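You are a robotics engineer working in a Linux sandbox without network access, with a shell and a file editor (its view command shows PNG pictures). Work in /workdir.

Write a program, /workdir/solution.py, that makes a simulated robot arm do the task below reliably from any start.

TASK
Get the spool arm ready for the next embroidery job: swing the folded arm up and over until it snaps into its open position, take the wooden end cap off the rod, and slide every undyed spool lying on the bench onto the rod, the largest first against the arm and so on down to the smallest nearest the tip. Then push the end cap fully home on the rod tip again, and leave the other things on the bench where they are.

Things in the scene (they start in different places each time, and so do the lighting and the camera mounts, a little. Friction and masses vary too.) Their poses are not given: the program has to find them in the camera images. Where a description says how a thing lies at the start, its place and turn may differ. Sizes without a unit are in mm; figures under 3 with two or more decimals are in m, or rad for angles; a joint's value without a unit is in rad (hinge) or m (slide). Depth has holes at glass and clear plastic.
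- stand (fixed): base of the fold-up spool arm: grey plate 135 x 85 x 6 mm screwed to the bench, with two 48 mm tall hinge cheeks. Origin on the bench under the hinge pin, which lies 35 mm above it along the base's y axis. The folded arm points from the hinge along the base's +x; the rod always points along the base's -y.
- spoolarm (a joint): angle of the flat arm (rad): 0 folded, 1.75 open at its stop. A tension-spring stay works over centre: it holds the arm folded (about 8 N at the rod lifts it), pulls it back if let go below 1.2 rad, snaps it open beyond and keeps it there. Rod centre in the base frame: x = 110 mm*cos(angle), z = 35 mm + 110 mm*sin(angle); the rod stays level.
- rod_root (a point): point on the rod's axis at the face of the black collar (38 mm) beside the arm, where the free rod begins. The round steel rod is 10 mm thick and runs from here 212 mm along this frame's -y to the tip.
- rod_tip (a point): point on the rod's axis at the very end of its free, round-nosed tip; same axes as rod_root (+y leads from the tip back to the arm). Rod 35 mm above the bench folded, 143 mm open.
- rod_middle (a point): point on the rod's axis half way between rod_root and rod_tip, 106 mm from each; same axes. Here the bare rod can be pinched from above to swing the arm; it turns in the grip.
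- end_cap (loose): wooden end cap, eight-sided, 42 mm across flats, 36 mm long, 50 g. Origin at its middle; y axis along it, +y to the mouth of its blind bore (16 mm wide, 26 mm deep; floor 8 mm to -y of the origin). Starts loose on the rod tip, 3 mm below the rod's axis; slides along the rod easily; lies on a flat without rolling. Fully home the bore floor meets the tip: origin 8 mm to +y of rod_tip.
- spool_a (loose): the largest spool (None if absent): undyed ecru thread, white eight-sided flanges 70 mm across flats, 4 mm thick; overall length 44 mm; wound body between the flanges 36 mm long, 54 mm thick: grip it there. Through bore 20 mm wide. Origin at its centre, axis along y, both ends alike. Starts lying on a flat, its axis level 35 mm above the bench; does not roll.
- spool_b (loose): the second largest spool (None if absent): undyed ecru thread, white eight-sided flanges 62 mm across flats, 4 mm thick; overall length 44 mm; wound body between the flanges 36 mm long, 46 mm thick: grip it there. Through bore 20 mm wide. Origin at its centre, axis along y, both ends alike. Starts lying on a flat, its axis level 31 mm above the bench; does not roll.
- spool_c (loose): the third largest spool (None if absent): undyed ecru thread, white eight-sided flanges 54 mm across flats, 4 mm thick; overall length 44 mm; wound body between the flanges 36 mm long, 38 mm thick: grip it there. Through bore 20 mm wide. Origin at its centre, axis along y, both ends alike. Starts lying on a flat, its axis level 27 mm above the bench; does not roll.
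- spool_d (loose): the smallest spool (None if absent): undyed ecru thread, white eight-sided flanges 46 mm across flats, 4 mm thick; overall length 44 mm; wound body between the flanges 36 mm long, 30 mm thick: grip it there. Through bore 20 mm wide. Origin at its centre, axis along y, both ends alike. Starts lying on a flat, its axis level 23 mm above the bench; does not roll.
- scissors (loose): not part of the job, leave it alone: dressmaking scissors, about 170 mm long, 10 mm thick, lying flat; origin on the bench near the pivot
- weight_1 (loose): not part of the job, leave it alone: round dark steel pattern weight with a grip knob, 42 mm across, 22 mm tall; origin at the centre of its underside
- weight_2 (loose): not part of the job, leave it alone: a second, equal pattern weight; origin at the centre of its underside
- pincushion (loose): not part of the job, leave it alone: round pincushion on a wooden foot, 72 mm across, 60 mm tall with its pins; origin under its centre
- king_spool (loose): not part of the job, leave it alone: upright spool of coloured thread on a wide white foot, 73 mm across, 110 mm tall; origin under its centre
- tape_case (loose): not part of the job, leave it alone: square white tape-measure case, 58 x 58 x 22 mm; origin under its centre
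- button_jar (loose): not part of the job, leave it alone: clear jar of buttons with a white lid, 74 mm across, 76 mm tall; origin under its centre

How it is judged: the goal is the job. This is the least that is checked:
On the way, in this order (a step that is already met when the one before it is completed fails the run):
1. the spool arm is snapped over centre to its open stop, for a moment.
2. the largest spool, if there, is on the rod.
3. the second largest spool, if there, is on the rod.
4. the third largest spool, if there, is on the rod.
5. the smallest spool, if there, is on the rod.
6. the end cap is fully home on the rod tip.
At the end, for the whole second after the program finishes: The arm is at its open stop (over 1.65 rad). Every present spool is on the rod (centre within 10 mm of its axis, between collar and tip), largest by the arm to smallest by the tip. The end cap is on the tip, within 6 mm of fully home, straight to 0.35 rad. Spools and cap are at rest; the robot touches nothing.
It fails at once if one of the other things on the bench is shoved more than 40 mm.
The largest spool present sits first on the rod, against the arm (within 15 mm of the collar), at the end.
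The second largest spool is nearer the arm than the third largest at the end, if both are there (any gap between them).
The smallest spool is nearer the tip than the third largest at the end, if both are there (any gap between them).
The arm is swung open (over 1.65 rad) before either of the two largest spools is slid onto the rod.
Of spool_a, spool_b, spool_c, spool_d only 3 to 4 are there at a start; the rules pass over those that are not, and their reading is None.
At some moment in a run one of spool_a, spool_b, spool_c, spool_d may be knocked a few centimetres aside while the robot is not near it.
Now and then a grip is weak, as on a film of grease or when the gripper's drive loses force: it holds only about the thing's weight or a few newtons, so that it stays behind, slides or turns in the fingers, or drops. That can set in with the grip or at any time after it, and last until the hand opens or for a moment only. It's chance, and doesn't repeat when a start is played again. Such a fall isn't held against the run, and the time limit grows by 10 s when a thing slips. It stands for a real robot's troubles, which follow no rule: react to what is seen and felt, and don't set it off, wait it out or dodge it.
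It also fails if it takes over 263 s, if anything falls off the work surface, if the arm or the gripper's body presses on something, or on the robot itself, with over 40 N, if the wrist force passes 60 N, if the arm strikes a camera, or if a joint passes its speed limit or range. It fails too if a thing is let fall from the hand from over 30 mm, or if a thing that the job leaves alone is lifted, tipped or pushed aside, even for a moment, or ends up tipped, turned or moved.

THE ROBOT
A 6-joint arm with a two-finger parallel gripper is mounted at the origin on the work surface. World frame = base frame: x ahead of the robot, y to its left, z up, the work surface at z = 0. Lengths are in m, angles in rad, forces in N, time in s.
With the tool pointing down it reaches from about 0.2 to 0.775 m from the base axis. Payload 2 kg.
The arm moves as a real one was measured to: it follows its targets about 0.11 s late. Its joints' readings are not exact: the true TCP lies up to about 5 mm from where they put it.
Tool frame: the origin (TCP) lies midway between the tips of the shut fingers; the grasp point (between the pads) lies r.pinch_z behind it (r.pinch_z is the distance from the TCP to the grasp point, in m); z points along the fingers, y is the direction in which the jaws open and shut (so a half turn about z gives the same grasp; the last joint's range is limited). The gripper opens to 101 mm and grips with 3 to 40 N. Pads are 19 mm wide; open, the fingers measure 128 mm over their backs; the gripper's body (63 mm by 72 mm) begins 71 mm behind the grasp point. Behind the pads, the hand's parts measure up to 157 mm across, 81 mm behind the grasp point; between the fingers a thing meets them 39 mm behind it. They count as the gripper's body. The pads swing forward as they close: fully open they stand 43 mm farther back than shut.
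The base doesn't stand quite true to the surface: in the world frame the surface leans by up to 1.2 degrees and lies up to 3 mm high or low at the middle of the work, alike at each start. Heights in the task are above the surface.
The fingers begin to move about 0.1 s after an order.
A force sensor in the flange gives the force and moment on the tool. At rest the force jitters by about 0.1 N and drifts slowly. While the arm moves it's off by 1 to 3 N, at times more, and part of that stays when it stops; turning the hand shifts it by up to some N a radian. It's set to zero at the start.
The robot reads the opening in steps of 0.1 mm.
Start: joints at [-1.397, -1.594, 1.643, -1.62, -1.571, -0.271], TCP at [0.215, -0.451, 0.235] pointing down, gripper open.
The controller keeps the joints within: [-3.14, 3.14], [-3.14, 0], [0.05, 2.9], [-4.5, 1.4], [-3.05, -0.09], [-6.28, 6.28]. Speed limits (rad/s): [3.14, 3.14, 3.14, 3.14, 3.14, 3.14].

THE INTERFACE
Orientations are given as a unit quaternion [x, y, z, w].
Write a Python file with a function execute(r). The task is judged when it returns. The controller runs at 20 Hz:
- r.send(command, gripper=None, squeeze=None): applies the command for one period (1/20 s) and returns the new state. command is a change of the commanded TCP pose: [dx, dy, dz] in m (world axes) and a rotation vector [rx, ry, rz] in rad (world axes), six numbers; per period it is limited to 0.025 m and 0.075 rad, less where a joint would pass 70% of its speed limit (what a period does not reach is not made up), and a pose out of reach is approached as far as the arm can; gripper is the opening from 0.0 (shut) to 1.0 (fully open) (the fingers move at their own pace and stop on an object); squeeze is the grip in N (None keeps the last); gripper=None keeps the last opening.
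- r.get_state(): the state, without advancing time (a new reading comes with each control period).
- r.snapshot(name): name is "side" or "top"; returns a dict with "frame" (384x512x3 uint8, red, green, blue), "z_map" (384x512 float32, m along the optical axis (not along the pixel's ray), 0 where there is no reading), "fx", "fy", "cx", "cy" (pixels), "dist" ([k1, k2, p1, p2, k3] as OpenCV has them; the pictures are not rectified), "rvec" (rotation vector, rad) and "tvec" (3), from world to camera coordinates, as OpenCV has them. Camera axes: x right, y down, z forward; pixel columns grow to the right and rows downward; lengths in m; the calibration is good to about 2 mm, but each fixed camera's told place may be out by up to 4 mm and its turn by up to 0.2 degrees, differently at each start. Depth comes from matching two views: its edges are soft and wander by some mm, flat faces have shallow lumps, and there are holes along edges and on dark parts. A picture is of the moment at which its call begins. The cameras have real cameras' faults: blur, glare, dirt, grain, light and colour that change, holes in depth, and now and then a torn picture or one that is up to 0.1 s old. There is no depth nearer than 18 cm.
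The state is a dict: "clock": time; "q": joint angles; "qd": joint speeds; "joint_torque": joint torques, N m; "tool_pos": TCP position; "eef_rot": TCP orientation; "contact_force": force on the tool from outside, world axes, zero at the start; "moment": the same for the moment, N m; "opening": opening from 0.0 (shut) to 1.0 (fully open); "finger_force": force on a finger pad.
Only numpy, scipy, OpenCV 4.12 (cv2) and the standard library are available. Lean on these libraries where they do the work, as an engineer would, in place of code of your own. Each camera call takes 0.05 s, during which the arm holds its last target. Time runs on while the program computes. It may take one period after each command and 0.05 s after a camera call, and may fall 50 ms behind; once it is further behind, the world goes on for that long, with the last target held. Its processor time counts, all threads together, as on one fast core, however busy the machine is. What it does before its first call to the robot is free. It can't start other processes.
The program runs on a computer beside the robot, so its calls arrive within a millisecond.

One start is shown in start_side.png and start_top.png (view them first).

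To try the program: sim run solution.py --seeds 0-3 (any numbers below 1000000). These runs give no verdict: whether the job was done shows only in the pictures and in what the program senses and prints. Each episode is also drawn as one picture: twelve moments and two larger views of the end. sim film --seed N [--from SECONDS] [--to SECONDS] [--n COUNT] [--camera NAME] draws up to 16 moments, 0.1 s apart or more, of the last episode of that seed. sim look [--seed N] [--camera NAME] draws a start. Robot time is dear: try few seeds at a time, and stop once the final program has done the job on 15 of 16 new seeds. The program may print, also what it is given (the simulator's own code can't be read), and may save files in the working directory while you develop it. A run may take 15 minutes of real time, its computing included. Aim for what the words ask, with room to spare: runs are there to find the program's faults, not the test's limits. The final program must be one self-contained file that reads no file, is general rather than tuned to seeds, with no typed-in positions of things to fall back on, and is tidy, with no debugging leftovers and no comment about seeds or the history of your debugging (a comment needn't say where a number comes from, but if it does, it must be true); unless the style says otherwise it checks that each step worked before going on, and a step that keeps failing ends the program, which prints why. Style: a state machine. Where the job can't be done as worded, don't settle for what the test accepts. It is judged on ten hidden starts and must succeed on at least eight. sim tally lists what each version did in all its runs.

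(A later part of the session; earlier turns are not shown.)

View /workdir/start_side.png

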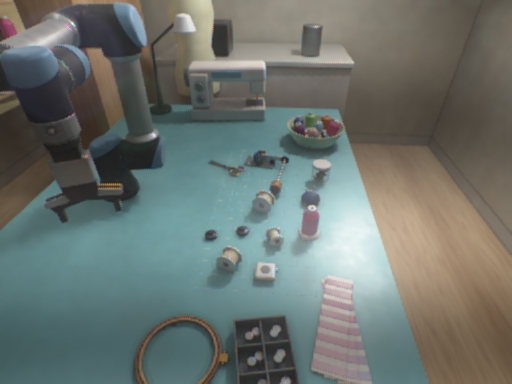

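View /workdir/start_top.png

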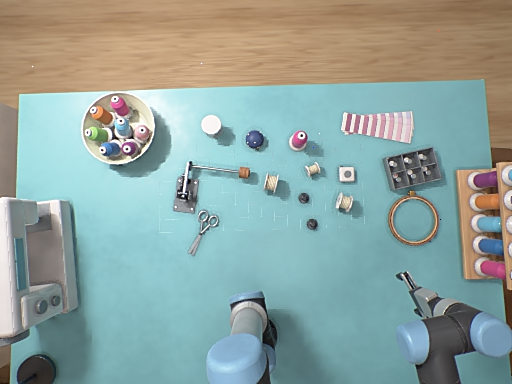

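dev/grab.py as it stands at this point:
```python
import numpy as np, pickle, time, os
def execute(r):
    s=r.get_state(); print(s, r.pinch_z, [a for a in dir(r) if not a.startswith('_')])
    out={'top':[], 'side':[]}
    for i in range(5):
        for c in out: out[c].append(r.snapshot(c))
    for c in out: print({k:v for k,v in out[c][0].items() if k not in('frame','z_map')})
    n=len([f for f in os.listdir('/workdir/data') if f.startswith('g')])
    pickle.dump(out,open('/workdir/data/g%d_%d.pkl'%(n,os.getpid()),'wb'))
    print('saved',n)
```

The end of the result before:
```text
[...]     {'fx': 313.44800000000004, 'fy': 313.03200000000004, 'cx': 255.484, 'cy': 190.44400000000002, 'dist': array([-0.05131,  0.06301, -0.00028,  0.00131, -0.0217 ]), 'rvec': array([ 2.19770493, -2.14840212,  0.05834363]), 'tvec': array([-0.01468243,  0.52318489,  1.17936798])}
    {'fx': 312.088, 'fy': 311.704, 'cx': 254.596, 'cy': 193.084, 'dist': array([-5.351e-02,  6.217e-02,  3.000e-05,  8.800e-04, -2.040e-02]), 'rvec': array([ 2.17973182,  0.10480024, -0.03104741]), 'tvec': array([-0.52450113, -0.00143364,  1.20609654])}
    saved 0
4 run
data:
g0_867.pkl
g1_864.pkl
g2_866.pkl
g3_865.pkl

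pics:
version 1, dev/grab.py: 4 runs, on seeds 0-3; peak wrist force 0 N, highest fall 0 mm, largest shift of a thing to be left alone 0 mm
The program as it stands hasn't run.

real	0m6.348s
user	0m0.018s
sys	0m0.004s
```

```bash
cd /workdir; mv data/g1_864.pkl data/s0.pkl; mv data/g3_865.pkl data/s1.pkl; mv data/g2_866.pkl data/s2.pkl; mv data/g0_867.pkl data/s3.pkl
cat > dev/grab.py <<'E'
import numpy as np, pickle
def execute(r):
    out={'top':[], 'side':[]}
    for i in range(5):
        for c in out: out[c].append(r.snapshot(c))
    key='%.5f'%out['top'][0]['rvec'][0]
    pickle.dump(out,open('/workdir/data/k%s.pkl'%key,'wb'))
    print('KEY',key)
E
sim run dev/grab.py --seeds 4-15 | awk '/^seed/{s=$2; sub(":","",s)} /KEY/{print "mv data/k"$2".pkl data/s"s".pkl"}' | sh; ls data
cat > dev/v1.py <<'E'
import pickle, cv2, numpy as np
tiles=[]
for s in range(16):
    d=pickle.load(open(f'data/s{s}.pkl','rb'))
    im=d['top'][0]['frame'][90:280,130:400,::-1]
    tiles.append(cv2.resize(im,None,fx=1.8,fy=1.8,interpolation=cv2.INTER_CUBIC))
cv2.imwrite('pics/a.png',np.vstack([np.hstack(tiles[i*4:i*4+4]) for i in range(4)]))
d=pickle.load(open(f'data/s0.pkl','rb'))
T=[]
for c,sl in(('top',np.s_[100:260,150:390]),('side',np.s_[135:295,140:380])):
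    im=d[c][0]['frame'][sl][...,::-1]; z=d[c][0]['z_map'][sl]
    lo,hi=np.percentile(z[z>0],[0.5,99.5])
    zc=cv2.applyColorMap(np.clip((z-lo)/(hi-lo)*255,0,255).astype(np.uint8),cv2.COLORMAP_TURBO); zc[z==0]=0
    T.append(np.hstack([cv2.resize(im,None,fx=4,fy=4,interpolation=cv2.INTER_CUBIC),cv2.resize(zc,None,fx=4,fy=4,interpolation=cv2.INTER_NEAREST)]))
cv2.imwrite('pics/b.png',np.vstack(T))
E
python3 dev/v1.py; sim look --seed 0 --camera foo
```

View /workdir/pics/a.png

View /workdir/pics/b.png

```text
s0.pkl
s1.pkl
s10.pkl
s11.pkl
s12.pkl
s13.pkl
s14.pkl
s15.pkl
s2.pkl
s3.pkl
s4.pkl
s5.pkl
s6.pkl
s7.pkl
s8.pkl
s9.pkl
refused: cameras: side, top
```

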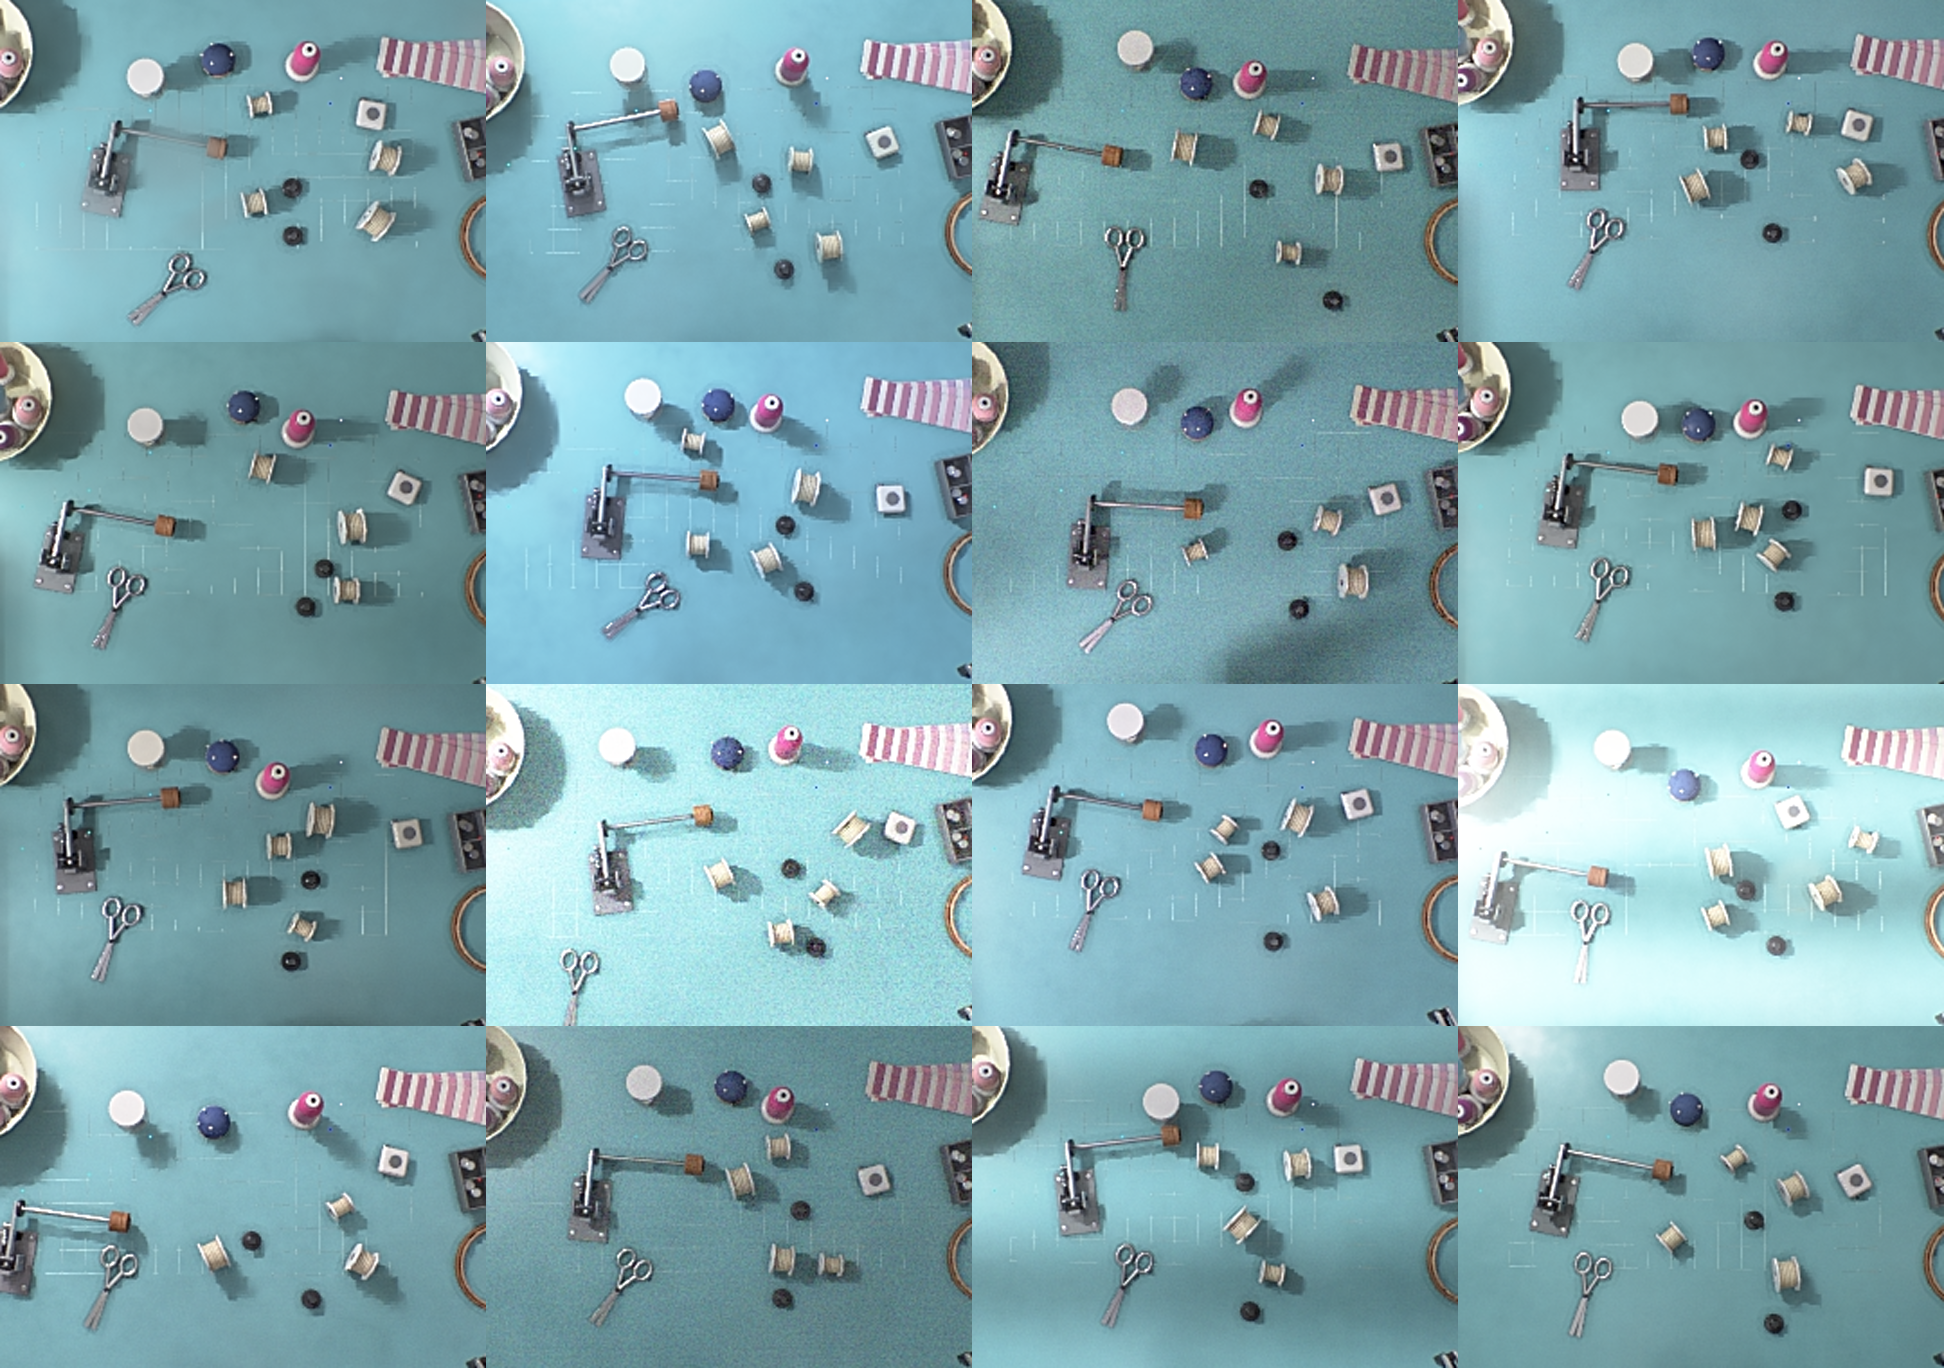

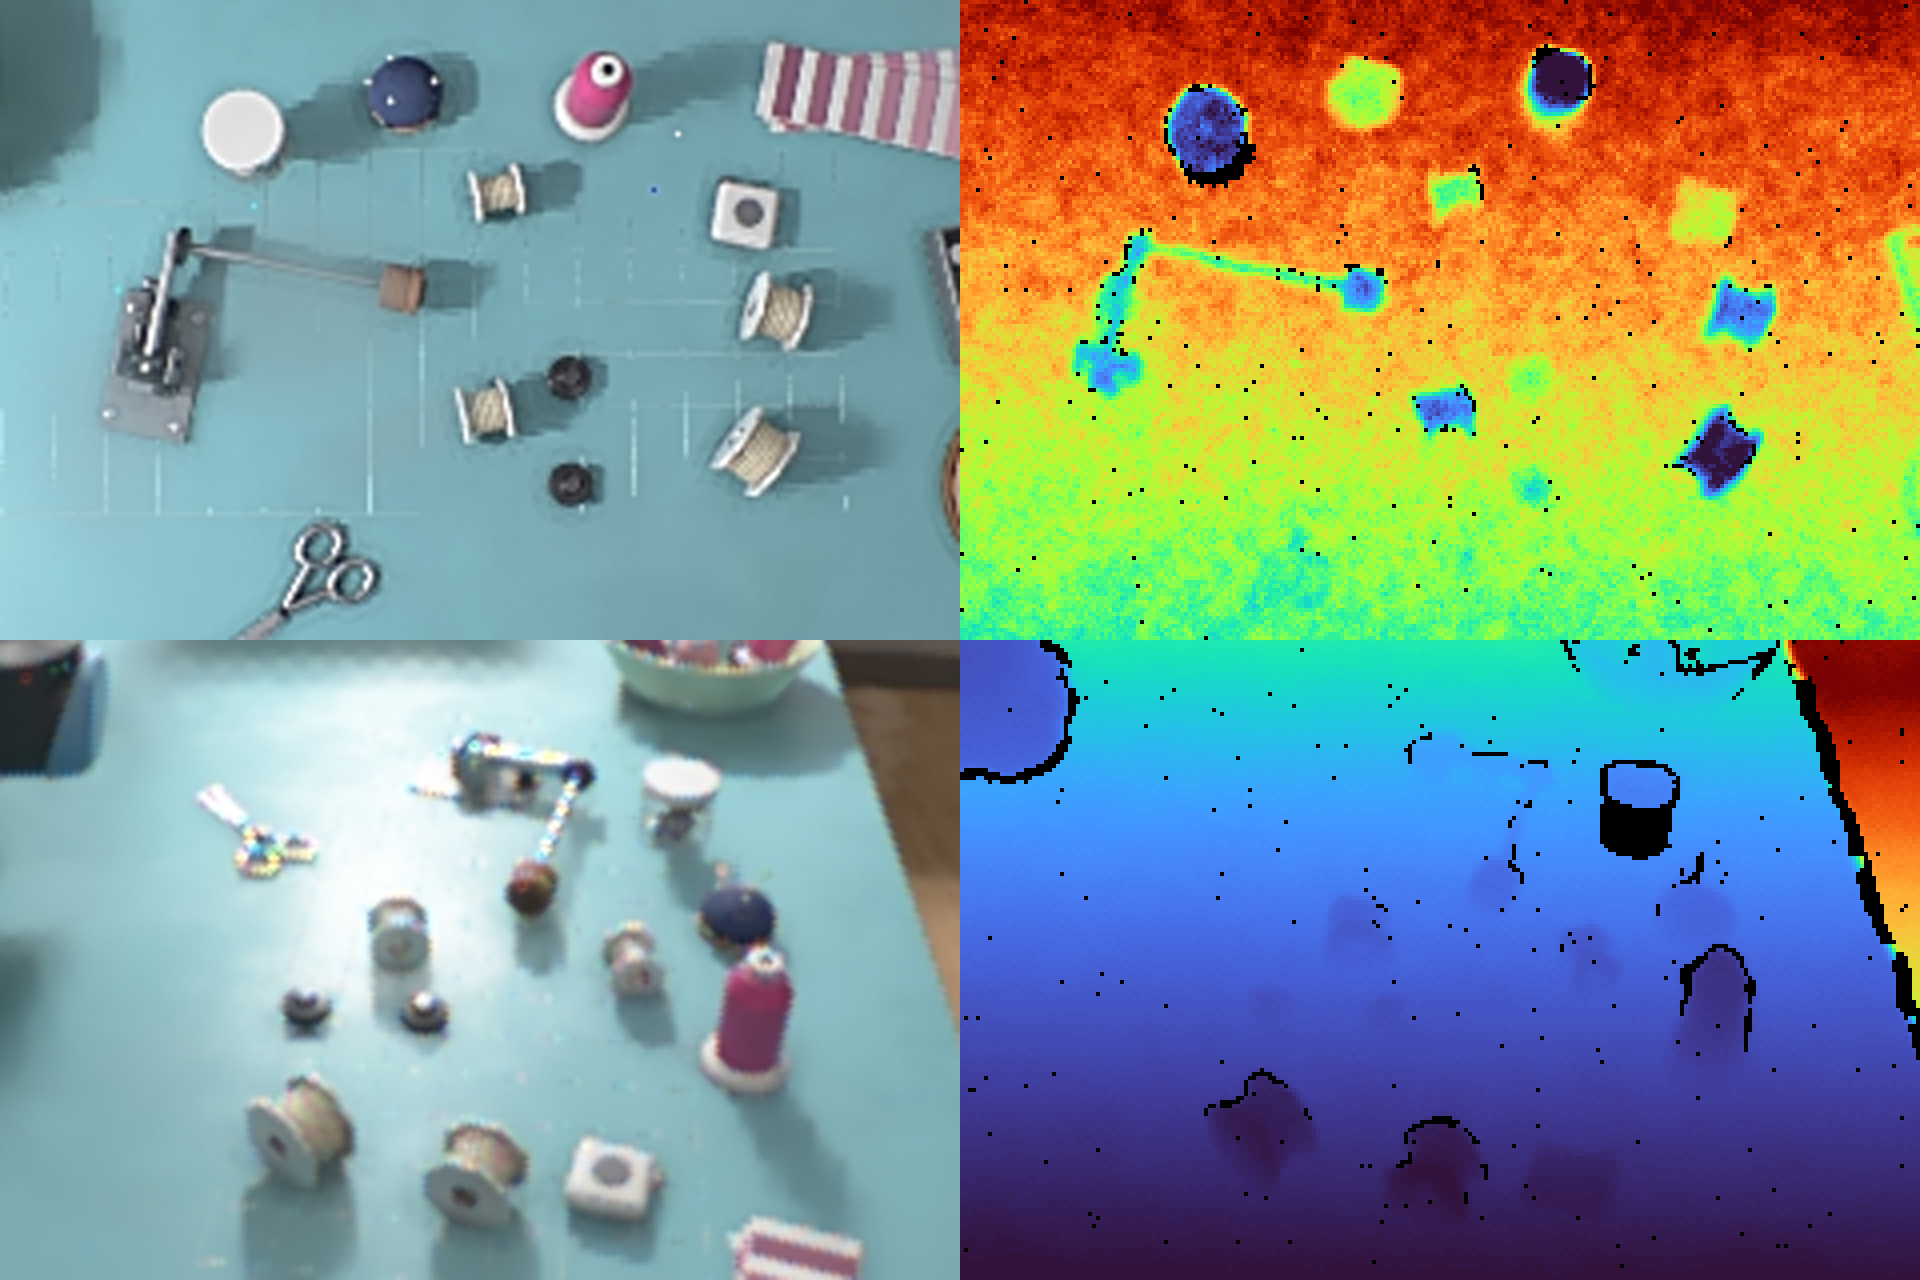

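```bash
cd /workdir; cat > dev/exp1.py <<'E'
import numpy as np, pickle
from scipy.spatial.transform import Rotation as Rot
def down(yaw): # jaw axis at angle yaw from world x
    y=np.array([np.cos(yaw),np.sin(yaw),0]); z=np.array([0,0,-1.]); return Rot.from_matrix(np.c_[np.cross(y,z),y,z])
def execute(r):
    s=r.get_state(); P=s['tool_pos'].copy(); R=Rot.from_quat(s['eef_rot']); log=[]; shots=[]
    print(R.as_matrix())
    def step(d,w=np.zeros(3),tag='',**k):
        nonlocal P,R
        s=r.send(np.r_[d,w],**k); P=P+d; R=Rot.from_rotvec(w)*R; log.append((tag,P.copy(),s)); return s
    def move(p,Rn,T,tag='move'):
        n=int(T*20); d=np.array(p)-P; w=(Rn*R.inv()).as_rotvec(); u=np.linspace(0,1,n+1); u=u*u*(3-2*u)
        for k in np.diff(u): step(d*k,w*k,tag)
        for i in range(8): s=step(np.zeros(3),tag='settle')
        print(tag,s['clock'],(s['tool_pos']-P)*1e3,s['contact_force'],s['moment'],s['q'])
    move([.42,-.5,.33],down(np.pi),2.5)
    for g in (1,.75,.5,0):
        for i in range(20): s=step(np.zeros(3),tag='grip',gripper=g)
        shots.append((s,r.snapshot('side'),r.snapshot('top')))
    move([.42,-.5,.33],down(1.5*np.pi),2.)
    shots.append((r.get_state(),r.snapshot('side'),r.snapshot('top')))
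    move([.30,-.25,.15],down(np.pi),2.)
    move([.30,-.25,.015],down(np.pi),1.)
    for g in (0,.3,.54,.8):
        for i in range(15): s=step(np.zeros(3),tag='grip',gripper=g)
        f0=s['contact_force']
        for i in range(200):
            s=step(np.array([0,0,-.0005]),tag='touch')
            if s['contact_force'][2]-f0[2]>4: break
        for i in range(8): s=step(np.zeros(3),tag='hold')
        print(g,s['opening'],P,s['tool_pos'],s['contact_force']-f0)
        move(P+[0,0,.005],R,.4)
    move([.30,-.25,.15],down(np.pi),1.)
    pickle.dump((log,shots),open('/workdir/data/exp1.pkl','wb'))
E
sim run dev/exp1.py --seeds 0
cat > dev/v2.py <<'E'
import pickle, cv2, numpy as np
np.set_printoptions(precision=2,suppress=True,linewidth=200)
log,shots=pickle.load(open('data/exp1.pkl','rb'))
for i,(t,P,s) in enumerate(log):
    if i<60 and i%3==0 or t in('hold',) or (t=='touch' and (i%4==0 or 'hold' in [l[0] for l in log[i:i+5]])) or (t=='grip' and 75<i<140): print(i,t,P*1e3,(s['tool_pos']-P)*1e3,s['contact_force'],s['moment'],round(s['opening']*101,1),round(s['finger_force'],1))
cv2.imwrite('pics/a.png',np.vstack([np.hstack([cv2.resize(sh[1]['frame'][40:384,60:380,::-1],None,fx=2,fy=2,interpolation=cv2.INTER_CUBIC) for sh in row]) for row in (shots[:3],shots[2:5])]))
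E
python3 dev/v2.py
```

View /workdir/pics/a.png

```text
seed 0: ran (30.0 s)
  peaks (forces smoothed over 0.04 s; joint_speed as a share of its limit): {'wrist_N': 53.74, 'joint_speed': 0.38}
  printed:
    [[ 4.30288477e-01 -9.02691435e-01 -5.05537060e-06]
     [-9.02691435e-01 -4.30288477e-01  7.56777227e-06]
     [-9.00663092e-06  1.30711454e-06 -1.00000000e+00]]
    move 2.9 [ 0.01832649  0.00638796 -0.00460322] [ 3.74033783 -1.55432526 -0.65933373] [-0.04955152 -0.11103539 -0.00158312] [-1.078788 -1.179264  0.901056 -1.292568 -1.570788  0.492024]
    move 9.7 [ 0.002186   -0.0044386   0.01645831] [-9.40237523 -3.50431893 -0.67371837] [-0.12280156  0.32559168  0.06891506] [-1.078812 -1.179288  0.901044 -1.292568 -1.5708   -1.078788]
    move 12.2 [0.01120114 0.00294799 0.00592522] [ 4.26964171 -1.64093477 -0.3882458 ] [-0.05542657 -0.12606302 -0.00405534] [-1.044972 -1.844892  2.072964 -1.79886  -1.570788  0.525828]
    move 13.6 [ 0.00892763 -0.00987739  0.00829046] [ 1.97911576 -1.49197764  0.27801613] [-0.04687958 -0.07206585 -0.01150746] [-1.044984 -1.677768  2.327232 -2.220264 -1.5708    0.52584 ]
    0 0.0011904761904761906 [ 0.3   -0.25  -0.008] [ 0.30022369 -0.25015729 -0.00694393] [-10.78298878  19.22748285  48.15540385]
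    move 17.85 [ 2.75495746e-03 -3.67814083e-05 -2.13570455e-03] [ 2.42528778 -2.22941843 -1.98903165] [-0.07774695 -0.06373257 -0.01607067] [-1.044996 -1.640616  2.353812 -2.283972 -1.570788  0.525816]
    0.3 0.30119047619047623 [ 0.3   -0.25  -0.011] [ 0.30021363 -0.25013681 -0.01004563] [-11.13275373  18.84049717  46.04674865]
    move 20.6 [0.00653126 0.00302183 0.0022033 ] [ 3.7492084  -1.81403009 -0.68122184] [-0.04246803 -0.11692159 -0.00067122] [-1.044972 -1.634064  2.358048 -2.294784 -1.5708    0.525828]
    0.54 0.5416666666666667 [ 0.3   -0.25  -0.017] [ 0.3002029  -0.25017177 -0.01610068] [-13.67504693  17.223108    43.11763915]
    move 23.65 [ 0.00236467 -0.00654128  0.0086455 ] [ 3.08379629 -1.2304244  -0.43736884] [-0.02428768 -0.09616359 -0.00022747] [-1.044984 -1.6206    2.366304 -2.316504 -1.570812  0.52584 ]
    0.8 0.8023809523809524 [ 0.3   -0.25  -0.029] [ 0.3001406  -0.25018569 -0.02831548] [-13.01628445  12.04836095  34.32632334]
    move 27.3 [ 0.00638419 -0.00469796  0.0101689 ] [ 3.58949529 -1.30688934 -0.78956201] [-0.03197691 -0.1073038  -0.00155932] [-1.044972 -1.592352  2.38212  -2.360568 -1.570812  0.525828]
    move 28.7 [ 0.01076774 -0.0042784   0.00356267] [ 4.10382324 -1.34124182 -0.77989685] [-0.03132179 -0.12852213 -0.00666056] [-1.044972 -1.844904  2.072988 -1.798908 -1.5708    0.525828]
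seed 0 drawn, picture: /workdir/pics/film_17_0.png
1 run
0 move [ 215.38 -451.39  235.1 ] [-0.21  0.05 -0.1 ] [ 0.03 -0.04  0.05] [-0.    0.01 -0.  ] 101.0 0.0
3 move [ 218.86 -452.22  236.71] [-2.49  0.61 -1.16] [-1.66  0.49 -0.51] [-0.    0.07 -0.01] 101.0 0.0
6 move [ 226.06 -453.93  240.05] [-4.94  1.17 -2.28] [-0.86  0.97  0.29] [0.   0.05 0.01] 101.0 0.0
9 move [ 236.44 -456.39  244.87] [-7.09  1.66 -3.28] [-0.33 -0.02 -0.41] [-0.    0.03  0.  ] 101.0 0.0
12 move [ 249.48 -459.49  250.92] [-8.85  2.07 -4.07] [-0.35  1.25  0.27] [ 0.02  0.02 -0.  ] 101.0 0.0
15 move [ 264.64 -463.09  257.95] [-10.28   2.39  -4.72] [-0.36  0.55 -0.87] [-0.    0.01  0.01] 101.0 0.0
18 move [ 281.4  -467.08  265.72] [-11.33   2.61  -5.18] [-0.15 -0.99 -0.91] [-0.    0.01  0.  ] 101.0 0.0
21 move [ 299.22 -471.31  273.98] [-12.03   2.78  -5.52] [ 0.85 -0.05 -0.88] [ 0.01 -0.01 -0.  ] 101.0 0.0
24 move [ 317.57 -475.67  282.49] [-12.36   2.86  -5.68] [ 0.72 -0.63  0.09] [-0.03 -0.03 -0.  ] 101.0 0.0
27 move [ 335.92 -480.03  291.  ] [-12.34   2.84  -5.65] [ 1.52  1.69 -1.21] [ 0.02 -0.03  0.  ] 101.0 0.0
30 move [ 353.73 -484.26  299.27] [-11.98   2.75  -5.47] [ 1.63  0.19 -0.49] [-0.02 -0.06  0.  ] 101.0 0.0
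33 move [ 370.49 -488.24  307.04] [-11.22   2.59  -5.14] [ 1.62 -0.94 -0.49] [-0.04 -0.05 -0.02] 101.0 0.0
36 move [ 385.65 -491.84  314.07] [-10.12   2.33  -4.65] [ 3.22 -1.08 -0.86] [-0.03 -0.1  -0.01] 101.0 0.0
39 move [ 398.69 -494.94  320.12] [-8.66  1.99 -3.99] [ 2.43 -0.95 -0.84] [-0.02 -0.08 -0.01] 101.0 0.0
42 move [ 409.08 -497.41  324.93] [-6.85  1.57 -3.16] [ 2.37 -0.14 -1.12] [-0.02 -0.11 -0.  ] 101.0 0.0
45 move [ 416.28 -499.12  328.27] [-4.68  1.09 -2.2 ] [2.58 0.07 0.03] [-0.01 -0.1   0.  ] 101.0 0.0
48 move [ 419.76 -499.94  329.89] [-2.18  0.49 -1.02] [ 3.03 -0.65 -0.49] [-0.05 -0.13 -0.  ] 101.0 0.0
51 settle [ 420. -500.  330.] [-0.18  0.04 -0.16] [ 3.51 -1.44 -0.44] [-0.05 -0.12 -0.  ] 101.0 0.0
54 settle [ 420. -500.  330.] [ 0.01  0.01 -0.03] [ 3.29 -1.38 -0.65] [-0.05 -0.11 -0.01] 101.0 0.0
57 settle [ 420. -500.  330.] [ 0.02  0.01 -0.  ] [ 3.74 -1.55 -0.66] [-0.05 -0.11 -0.  ] 101.0 0.0
76 grip [ 420. -500.  330.] [ 0.01 -0.01  0.01] [ 3.47 -1.38 -0.65] [-0.05 -0.12 -0.01] 101.0 0.0
77 grip [ 420. -500.  330.] [ 0.01 -0.01  0.01] [ 3.62 -1.65 -0.79] [-0.04 -0.12 -0.  ] 101.0 0.0
78 grip [ 420. -500.  330.] [ 0.   -0.02  0.01] [ 3.56 -1.49 -0.83] [-0.05 -0.11  0.  ] 101.0 0.0
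79 grip [ 420. -500.  330.] [ 0.01 -0.    0.  ] [ 3.49 -1.55 -0.65] [-0.04 -0.11  0.  ] 101.0 0.0
80 grip [ 420. -500.  330.] [-0.   -0.01  0.02] [ 3.44 -1.24 -0.47] [-0.05 -0.12 -0.01] 98.4 0.0
81 grip [ 420. -500.  330.] [ 0.02 -0.02  0.  ] [ 3.63 -1.36 -0.51] [-0.04 -0.12 -0.01] 94.7 0.0
82 grip [ 420. -500.  330.] [0.02 0.   0.03] [ 3.76 -1.32 -0.54] [-0.04 -0.12 -0.  ] 90.3 0.0
83 grip [ 420. -500.  330.] [ 0.01 -0.    0.02] [ 3.72 -1.38 -0.5 ] [-0.04 -0.13 -0.01] 85.0 0.0
84 grip [ 420. -500.  330.] [ 0.03 -0.01 -0.01] [ 3.73 -1.55 -0.45] [-0.04 -0.11 -0.  ] 78.8 0.0
85 grip [ 420. -500.  330.] [ 0.01 -0.    0.  ] [ 3.49 -1.35 -0.46] [-0.06 -0.13  0.  ] 75.9 0.0
86 grip [ 420. -500.  330.] [ 0.01 -0.01 -0.01] [ 3.72 -1.31 -0.63] [-0.06 -0.12  0.  ] 75.8 0.0
87 grip [ 420. -500.  330.] [ 0.   -0.01 -0.  ] [ 3.87 -1.43 -0.44] [-0.05 -0.12 -0.  ] 75.8 0.0
88 grip [ 420. -500.  330.] [ 0.01 -0.01 -0.01] [ 3.78 -1.33 -0.39] [-0.04 -0.12 -0.  ] 75.8 0.0
89 grip [ 420. -500.  330.] [ 0.   -0.01  0.02] [ 3.83 -1.32 -0.59] [-0.04 -0.12 -0.  ] 75.8 0.0
90 grip [ 420. -500.  330.] [ 0.01 -0.02 -0.01] [ 3.84 -1.25 -0.56] [-0.05 -0.12 -0.  ] 75.8 0.0
91 grip [ 420. -500.  330.] [ 0.   -0.01  0.02] [ 3.61 -1.22 -0.46] [-0.05 -0.12 -0.01] 75.8 0.0
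92 grip [ 420. -500.  330.] [ 0.01 -0.02 -0.  ] [ 3.77 -1.63 -0.3 ] [-0.05 -0.11 -0.01] 75.8 0.0
93 grip [ 420. -500.  330.] [ 0.02 -0.    0.01] [ 3.86 -1.35 -0.64] [-0.05 -0.13  0.  ] 75.8 0.0
94 grip [ 420. -500.  330.] [-0.01 -0.02  0.01] [ 3.74 -1.65 -0.62] [-0.05 -0.12  0.  ] 75.8 0.0
95 grip [ 420. -500.  330.] [ 0.01 -0.01  0.01] [ 3.78 -1.31 -0.64] [-0.05 -0.11 -0.  ] 75.8 0.0
96 grip [ 420. -500.  330.] [ 0.02 -0.   -0.01] [ 3.79 -1.31 -0.58] [-0.05 -0.12 -0.01] 75.8 0.0
97 grip [ 420. -500.  330.] [ 0.01 -0.02  0.01] [ 3.6  -1.35 -0.41] [-0.06 -0.12 -0.  ] 75.8 0.0
98 grip [ 420. -500.  330.] [-0.   -0.02  0.02] [ 3.58 -1.41 -0.58] [-0.05 -0.11 -0.  ] 75.8 0.0
99 grip [ 420. -500.  330.] [ 0.01 -0.01  0.01] [ 3.52 -1.42 -0.75] [-0.06 -0.12 -0.01] 75.8 0.0
100 grip [ 420. -500.  330.] [ 0.01 -0.    0.01] [ 3.57 -1.92 -0.82] [-0.07 -0.13 -0.  ] 70.7 0.0
101 grip [ 420. -500.  330.] [ 0.02 -0.   -0.  ] [ 3.88 -1.39 -0.95] [-0.05 -0.13 -0.  ] 64.3 0.0
102 grip [ 420. -500.  330.] [ 0.01 -0.01 -0.  ] [ 3.89 -1.25 -0.44] [-0.07 -0.13 -0.01] 58.0 0.0
103 grip [ 420. -500.  330.] [ 0.01 -0.    0.01] [ 3.62 -1.33 -0.89] [-0.05 -0.11  0.  ] 51.7 0.0
104 grip [ 420. -500.  330.] [0.   0.01 0.  ] [ 3.66 -1.45 -0.39] [-0.05 -0.11 -0.  ] 50.5 0.0
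105 grip [ 420. -500.  330.] [-0.   -0.01  0.01] [ 3.54 -1.53 -0.73] [-0.05 -0.11 -0.01] 50.5 0.0
106 grip [ 420. -500.  330.] [ 0.01 -0.01  0.01] [ 3.76 -1.65 -0.22] [-0.05 -0.13 -0.01] 50.5 0.0
107 grip [ 420. -500.  330.] [0.   0.   0.01] [ 3.54 -1.82 -0.65] [-0.05 -0.12  0.  ] 50.5 0.0
108 grip [ 420. -500.  330.] [ 0.01  0.   -0.  ] [ 3.55 -1.4  -0.35] [-0.06 -0.12 -0.  ] 50.5 0.0
109 grip [ 420. -500.  330.] [ 0.01 -0.02 -0.  ] [ 3.48 -1.32 -0.5 ] [-0.04 -0.11 -0.  ] 50.5 0.0
110 grip [ 420. -500.  330.] [ 0.01 -0.    0.01] [ 3.73 -1.55 -0.66] [-0.05 -0.12  0.  ] 50.5 0.0
111 grip [ 420. -500.  330.] [ 0.01 -0.01 -0.01] [ 3.64 -1.43 -0.62] [-0.06 -0.12  0.  ] 50.5 0.0
112 grip [ 420. -500.  330.] [ 0.03 -0.01  0.03] [ 3.71 -1.57 -0.53] [-0.05 -0.12  0.  ] 50.5 0.0
113 grip [ 420. -500.  330.] [ 0.01 -0.02  0.03] [ 3.69 -1.46 -0.43] [-0.04 -0.13 -0.  ] 50.5 0.0
114 grip [ 420. -500.  330.] [ 0.02 -0.    0.  ] [ 3.8  -1.56 -0.55] [-0.04 -0.12  0.  ] 50.5 0.0
115 grip [ 420. -500.  330.] [0.02 0.   0.01] [ 3.97 -1.5  -0.36] [-0.05 -0.12  0.  ] 50.5 0.0
116 grip [ 420. -500.  330.] [0.01 0.   0.01] [ 3.64 -1.65 -0.4 ] [-0.05 -0.12  0.01] 50.5 0.0
117 grip [ 420. -500.  330.] [0.02 0.   0.01] [ 3.72 -1.28 -0.34] [-0.05 -0.11 -0.  ] 50.5 0.0
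118 grip [ 420. -500.  330.] [ 0.01 -0.    0.03] [ 3.66 -1.42 -0.46] [-0.06 -0.12 -0.01] 50.5 0.0
119 grip [ 420. -500.  330.] [ 0.01 -0.    0.  ] [ 3.64 -1.5  -0.51] [-0.05 -0.12 -0.01] 50.5 0.0
120 grip [ 420. -500.  330.] [ 0.02 -0.    0.  ] [ 3.79 -1.4  -0.49] [-0.05 -0.13 -0.  ] 45.5 0.0
121 grip [ 420. -500.  330.] [0.01 0.01 0.01] [ 3.69 -1.63 -0.69] [-0.06 -0.12 -0.  ] 39.1 0.0
122 grip [ 420. -500.  330.] [ 0.01 -0.    0.  ] [ 3.68 -1.44 -0.59] [-0.05 -0.13 -0.  ] 32.7 0.0
123 grip [ 420. -500.  330.] [-0.   -0.01  0.01] [ 3.9  -1.31 -0.55] [-0.05 -0.12 -0.  ] 26.3 0.0
124 grip [ 420. -500.  330.] [ 0.01 -0.01  0.02] [ 3.79 -1.55 -0.53] [-0.06 -0.11  0.01] 20.1 0.0
125 grip [ 420. -500.  330.] [ 0.   -0.02  0.02] [ 3.8  -1.58 -0.47] [-0.05 -0.13  0.  ] 13.7 0.0
126 grip [ 420. -500.  330.] [ 0.02  0.   -0.01] [ 3.66 -1.53 -0.68] [-0.05 -0.12 -0.  ] 7.3 0.0
127 grip [ 420. -500.  330.] [ 0.   -0.01 -0.  ] [ 3.71 -1.43 -0.48] [-0.04 -0.13 -0.01] 1.1 0.0
128 grip [ 420. -500.  330.] [ 0.02 -0.01  0.  ] [ 3.9  -1.29 -0.16] [-0.05 -0.12 -0.01] 0.0 0.0
129 grip [ 420. -500.  330.] [ 0.01 -0.01  0.02] [ 3.71 -1.37 -0.23] [-0.05 -0.12  0.  ] -0.0 0.0
130 grip [ 420. -500.  330.] [ 0.01 -0.01 -0.  ] [ 3.9  -1.52 -0.36] [-0.05 -0.12  0.  ] -0.0 0.0
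131 grip [ 420. -500.  330.] [ 0.01 -0.01  0.02] [ 3.49 -1.67 -0.24] [-0.05 -0.12  0.  ] -0.0 0.0
132 grip [ 420. -500.  330.] [-0.01 -0.01  0.  ] [ 3.62 -1.34 -0.32] [-0.06 -0.12 -0.  ] -0.0 0.0
133 grip [ 420. -500.  330.] [0.02 0.   0.01] [ 3.67 -1.12 -0.47] [-0.05 -0.12  0.01] -0.0 0.0
134 grip [ 420. -500.  330.] [ 0.02  0.   -0.01] [ 3.78 -1.58 -0.39] [-0.04 -0.11 -0.  ] -0.0 0.0
135 grip [ 420. -500.  330.] [ 0.   -0.01  0.  ] [ 3.68 -1.22 -0.46] [-0.05 -0.11 -0.  ] -0.0 0.0
136 grip [ 420. -500.  330.] [ 0.01 -0.   -0.01] [ 3.55 -1.53 -0.69] [-0.05 -0.11 -0.01] -0.0 0.0
137 grip [ 420. -500.  330.] [ 0.01  0.   -0.  ] [ 3.72 -1.27 -0.59] [-0.05 -0.1   0.  ] -0.0 0.0
280 touch [ 300. -250.   13.] [ 0.03 -0.02  0.99] [ 2.3  -1.63  0.13] [-0.07 -0.07 -0.01] -0.0 0.0
284 touch [ 300. -250.   11.] [-0.   -0.01  1.  ] [ 2.87 -1.6  -0.41] [-0.05 -0.09  0.  ] -0.0 0.0
288 touch [ 300. -250.    9.] [ 0.01 -0.01  1.02] [ 3.28 -1.46 -0.3 ] [-0.05 -0.11  0.01] -0.0 0.0
292 touch [ 300. -250.    7.] [ 0.01 -0.01  1.01] [ 2.1  -1.43  0.15] [-0.06 -0.09 -0.01] -0.0 0.0
296 touch [ 300. -250.    5.] [ 0.01 -0.01  1.02] [ 3.32 -2.01 -0.1 ] [-0.07 -0.1  -0.  ] -0.0 0.0
300 touch [ 300. -250.    3.] [0.01 0.   1.01] [ 2.83 -2.39 -0.57] [-0.07 -0.08 -0.01] -0.0 0.0
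304 touch [ 300. -250.    1.] [ 0.01 -0.01  1.01] [ 4.46 -1.34 -0.21] [-0.03 -0.14  0.  ] -0.0 0.0
308 touch [ 300. -250.   -1.] [ 0.   -0.    1.01] [ 3.23 -0.3  -0.12] [-0.02 -0.11  0.01] -0.0 0.0
312 touch [ 300. -250.   -3.] [ 0.01 -0.01  1.01] [ 3.17 -1.04 -0.38] [-0.03 -0.09  0.  ] -0.0 0.0
316 touch [ 300. -250.   -5.] [ 0.01 -0.01  1.02] [ 2.42 -1.55  0.69] [-0.05 -0.09 -0.01] -0.0 0.0
319 touch [ 300.  -250.    -6.5] [ 0.02 -0.    1.02] [ 3.73 -0.95 -0.25] [-0.03 -0.12  0.01] -0.0 0.0
320 touch [ 300. -250.   -7.] [ 0.01 -0.01  1.01] [ 3.55 -0.7  -0.08] [-0.03 -0.13  0.01] -0.0 0.0
321 touch [ 300.  -250.    -7.5] [ 0.01 -0.01  1.01] [ 3.48 -1.08  0.1 ] [-0.03 -0.12  0.  ] -0.0 0.0
322 touch [ 300. -250.   -8.] [ 0.1  -0.06  1.18] [-1.92  7.97 24.84] [2.99 1.55 0.02] 0.0 12.5
323 hold [ 300. -250.   -8.] [ 0.16 -0.1   1.07] [-6.63 14.98 42.54] [5.34 3.04 0.03] 0.1 21.4
324 hold [ 300. -250.   -8.] [ 0.2  -0.14  1.06] [-8.42 17.56 47.86] [6.14 3.61 0.03] 0.1 24.0
325 hold [ 300. -250.   -8.] [ 0.21 -0.14  1.05] [-8.51 17.8  48.78] [6.32 3.76 0.04] 0.1 24.5
326 hold [ 300. -250.   -8.] [ 0.21 -0.15  1.05] [-8.81 18.1  48.75] [6.34 3.8  0.02] 0.1 24.5
327 hold [ 300. -250.   -8.] [ 0.21 -0.14  1.04] [-8.57 18.03 48.65] [6.35 3.81 0.02] 0.1 24.5
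328 hold [ 300. -250.   -8.] [ 0.23 -0.15  1.05] [-8.64 17.79 48.6 ] [6.34 3.82 0.04] 0.1 24.4
329 hold [ 300. -250.   -8.] [ 0.21 -0.15  1.05] [-8.71 17.77 48.62] [6.35 3.82 0.03] 0.1 24.4
330 hold [ 300. -250.   -8.] [ 0.22 -0.16  1.06] [-8.68 17.7  48.5 ] [6.35 3.82 0.03] 0.1 24.4
364 touch [ 300.  -250.    -4.5] [ 0.02 -0.03  0.95] [ 2.43 -2.29 -1.35] [-0.07 -0.06 -0.01] 30.3 0.0
368 touch [ 300.  -250.    -6.5] [ 0.01 -0.01  1.02] [ 3.92 -2.03 -0.89] [-0.07 -0.12 -0.02] 30.3 0.0
372 touch [ 300.  -250.    -8.5] [ 0.01 -0.    1.02] [ 3.9  -1.77 -0.2 ] [-0.06 -0.13 -0.01] 30.3 0.0
374 touch [ 300.  -250.    -9.5] [ 0.01 -0.01  1.02] [ 3.26 -0.85  0.01] [-0.03 -0.13  0.  ] 30.3 0.0
375 touch [ 300. -250.  -10.] [ 0.01 -0.    1.01] [ 2.81 -1.08 -0.36] [-0.03 -0.11 -0.01] 30.3 0.0
376 touch [ 300.  -250.   -10.5] [-0.    0.01  1.01] [ 2.82 -1.58 -0.98] [-0.05 -0.08 -0.01] 30.3 0.0
377 touch [ 300. -250.  -11.] [ 0.11 -0.07  1.14] [-1.85  4.77 18.56] [2.21 1.04 0.1 ] 30.3 9.7
378 hold [ 300. -250.  -11.] [ 0.16 -0.12  1.  ] [-6.94 12.78 38.2 ] [4.72 2.64 0.15] 30.4 19.3
379 hold [ 300. -250.  -11.] [ 0.19 -0.14  0.96] [-8.57 15.27 43.75] [5.54 3.22 0.14] 30.4 22.1
380 hold [ 300. -250.  -11.] [ 0.21 -0.15  0.96] [-8.9  15.79 44.41] [5.72 3.37 0.13] 30.4 22.5
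381 hold [ 300. -250.  -11.] [ 0.2  -0.16  0.96] [-8.74 16.08 44.81] [5.75 3.4  0.13] 30.4 22.5
382 hold [ 300. -250.  -11.] [ 0.2  -0.16  0.97] [-8.89 16.04 44.74] [5.76 3.41 0.13] 30.4 22.5
383 hold [ 300. -250.  -11.] [ 0.21 -0.14  0.95] [-8.76 16.08 44.32] [5.76 3.42 0.12] 30.4 22.5
384 hold [ 300. -250.  -11.] [ 0.2  -0.17  0.97] [-8.91 15.97 44.55] [5.76 3.42 0.13] 30.4 22.5
385 hold [ 300. -250.  -11.] [ 0.21 -0.14  0.95] [-8.81 16.41 44.72] [5.76 3.43 0.14] 30.4 22.4
420 touch [ 300. -250.   -8.] [ 0.02 -0.03  1.  ] [ 3.14 -0.74 -0.95] [-0.05 -0.11 -0.  ] 54.5 0.0
424 touch [ 300. -250.  -10.] [ 0.02 -0.01  1.02] [ 3.75  0.04 -0.74] [-0.02 -0.12  0.01] 54.5 0.0
428 touch [ 300. -250.  -12.] [ 0.01 -0.    1.01] [ 3.32 -1.01  0.11] [-0.04 -0.11  0.  ] 54.5 0.0
432 touch [ 300. -250.  -14.] [ 0.01 -0.01  1.02] [ 3.16 -1.01 -0.28] [-0.04 -0.11 -0.01] 54.5 0.0
435 touch [ 300.  -250.   -15.5] [-0.   -0.01  1.01] [ 3.4  -0.73 -0.05] [-0.04 -0.12 -0.01] 54.5 0.0
436 touch [ 300. -250.  -16.] [-0.    0.01  1.  ] [ 3.27 -0.56 -0.02] [-0.03 -0.11 -0.01] 54.5 0.0
437 touch [ 300.  -250.   -16.5] [ 0.   -0.01  1.01] [ 3.1  -0.46  0.17] [-0.02 -0.11  0.01] 54.5 0.0
438 touch [ 300. -250.  -17.] [ 0.07 -0.07  1.11] [-1.33  5.21 17.69] [1.93 0.86 0.21] 54.6 8.7
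439 hold [ 300. -250.  -17.] [ 0.16 -0.13  0.95] [-7.49 12.14 35.52] [4.22 2.29 0.36] 54.7 17.7
440 hold [ 300. -250.  -17.] [ 0.18 -0.15  0.89] [-9.76 14.63 41.19] [5.08 2.89 0.38] 54.7 20.7
441 hold [ 300. -250.  -17.] [ 0.19 -0.16  0.89] [-10.23  15.38  42.51] [5.27 3.05 0.36] 54.7 21.2
442 hold [ 300. -250.  -17.] [ 0.19 -0.15  0.88] [-10.27  15.15  42.58] [5.31 3.09 0.37] 54.7 21.2
443 hold [ 300. -250.  -17.] [ 0.21 -0.16  0.89] [-10.27  15.42  42.23] [5.3  3.09 0.35] 54.7 21.2
444 hold [ 300. -250.  -17.] [ 0.19 -0.16  0.89] [-10.08  15.38  42.17] [5.31 3.1  0.36] 54.7 21.2
445 hold [ 300. -250.  -17.] [ 0.2  -0.18  0.91] [-10.18  15.42  42.26] [5.3  3.09 0.36] 54.7 21.1
446 hold [ 300. -250.  -17.] [ 0.2  -0.17  0.9 ] [-10.08  15.44  42.23] [5.29 3.1  0.35] 54.7 21.1
480 touch [ 300.  -250.   -13.5] [ 0.02 -0.03  0.94] [ 3.23 -0.55 -0.57] [-0.   -0.09  0.  ] 80.8 0.0
484 touch [ 300.  -250.   -15.5] [0.02 0.   1.01] [ 1.94 -0.81 -0.25] [-0.03 -0.07 -0.01] 80.8 0.0
488 touch [ 300.  -250.   -17.5] [ 0.02 -0.01  1.02] [ 3.   -1.16 -0.28] [-0.04 -0.09  0.  ] 80.8 0.0
492 touch [ 300.  -250.   -19.5] [ 0.   -0.01  1.02] [ 3.37 -1.36 -0.52] [-0.04 -0.11 -0.01] 80.8 0.0
496 touch [ 300.  -250.   -21.5] [ 0.02 -0.    1.02] [ 2.63 -1.1  -0.25] [-0.02 -0.09 -0.01] 80.8 0.0
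500 touch [ 300.  -250.   -23.5] [0.   0.01 1.01] [ 3.09 -1.82  0.45] [-0.05 -0.1  -0.  ] 80.8 0.0
504 touch [ 300.  -250.   -25.5] [ 0.01 -0.01  1.02] [ 2.99 -1.35  1.39] [-0.05 -0.11 -0.01] 80.8 0.0
508 touch [ 300.  -250.   -27.5] [ 0.01 -0.01  1.01] [ 3.57 -1.54  1.07] [-0.06 -0.12 -0.01] 80.8 0.0
509 touch [ 300. -250.  -28.] [0.   0.02 1.  ] [ 3.34 -1.38  1.21] [-0.05 -0.13  0.01] 80.8 0.0
510 touch [ 300.  -250.   -28.5] [0.   0.01 1.01] [ 3.28 -1.35  1.3 ] [-0.05 -0.14 -0.  ] 80.8 0.0
511 touch [ 300. -250.  -29.] [ 0.04 -0.03  1.03] [1.43 0.62 9.12] [0.67 0.16 0.12] 80.8 3.9
512 hold [ 300. -250.  -29.] [ 0.11 -0.1   0.77] [-5.94  7.3  26.36] [2.86 1.56 0.44] 80.9 13.0
513 hold [ 300. -250.  -29.] [ 0.13 -0.15  0.7 ] [-9.12  9.97 32.41] [3.69 2.15 0.55] 81.0 16.0
514 hold [ 300. -250.  -29.] [ 0.14 -0.15  0.68] [-9.4  10.86 33.72] [3.87 2.29 0.59] 81.0 16.6
515 hold [ 300. -250.  -29.] [ 0.15 -0.17  0.68] [-9.61 10.97 33.35] [3.91 2.33 0.58] 81.0 16.6
516 hold [ 300. -250.  -29.] [ 0.14 -0.17  0.68] [-9.61 10.88 33.55] [3.91 2.34 0.58] 81.0 16.6
517 hold [ 300. -250.  -29.] [ 0.14 -0.18  0.68] [-9.81 10.93 33.58] [3.92 2.35 0.59] 81.0 16.6
518 hold [ 300. -250.  -29.] [ 0.15 -0.18  0.69] [-9.78 10.85 33.36] [3.9  2.35 0.59] 81.0 16.6
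519 hold [ 300. -250.  -29.] [ 0.14 -0.19  0.68] [-9.82 10.86 33.57] [3.91 2.35 0.58] 81.0 16.5
```

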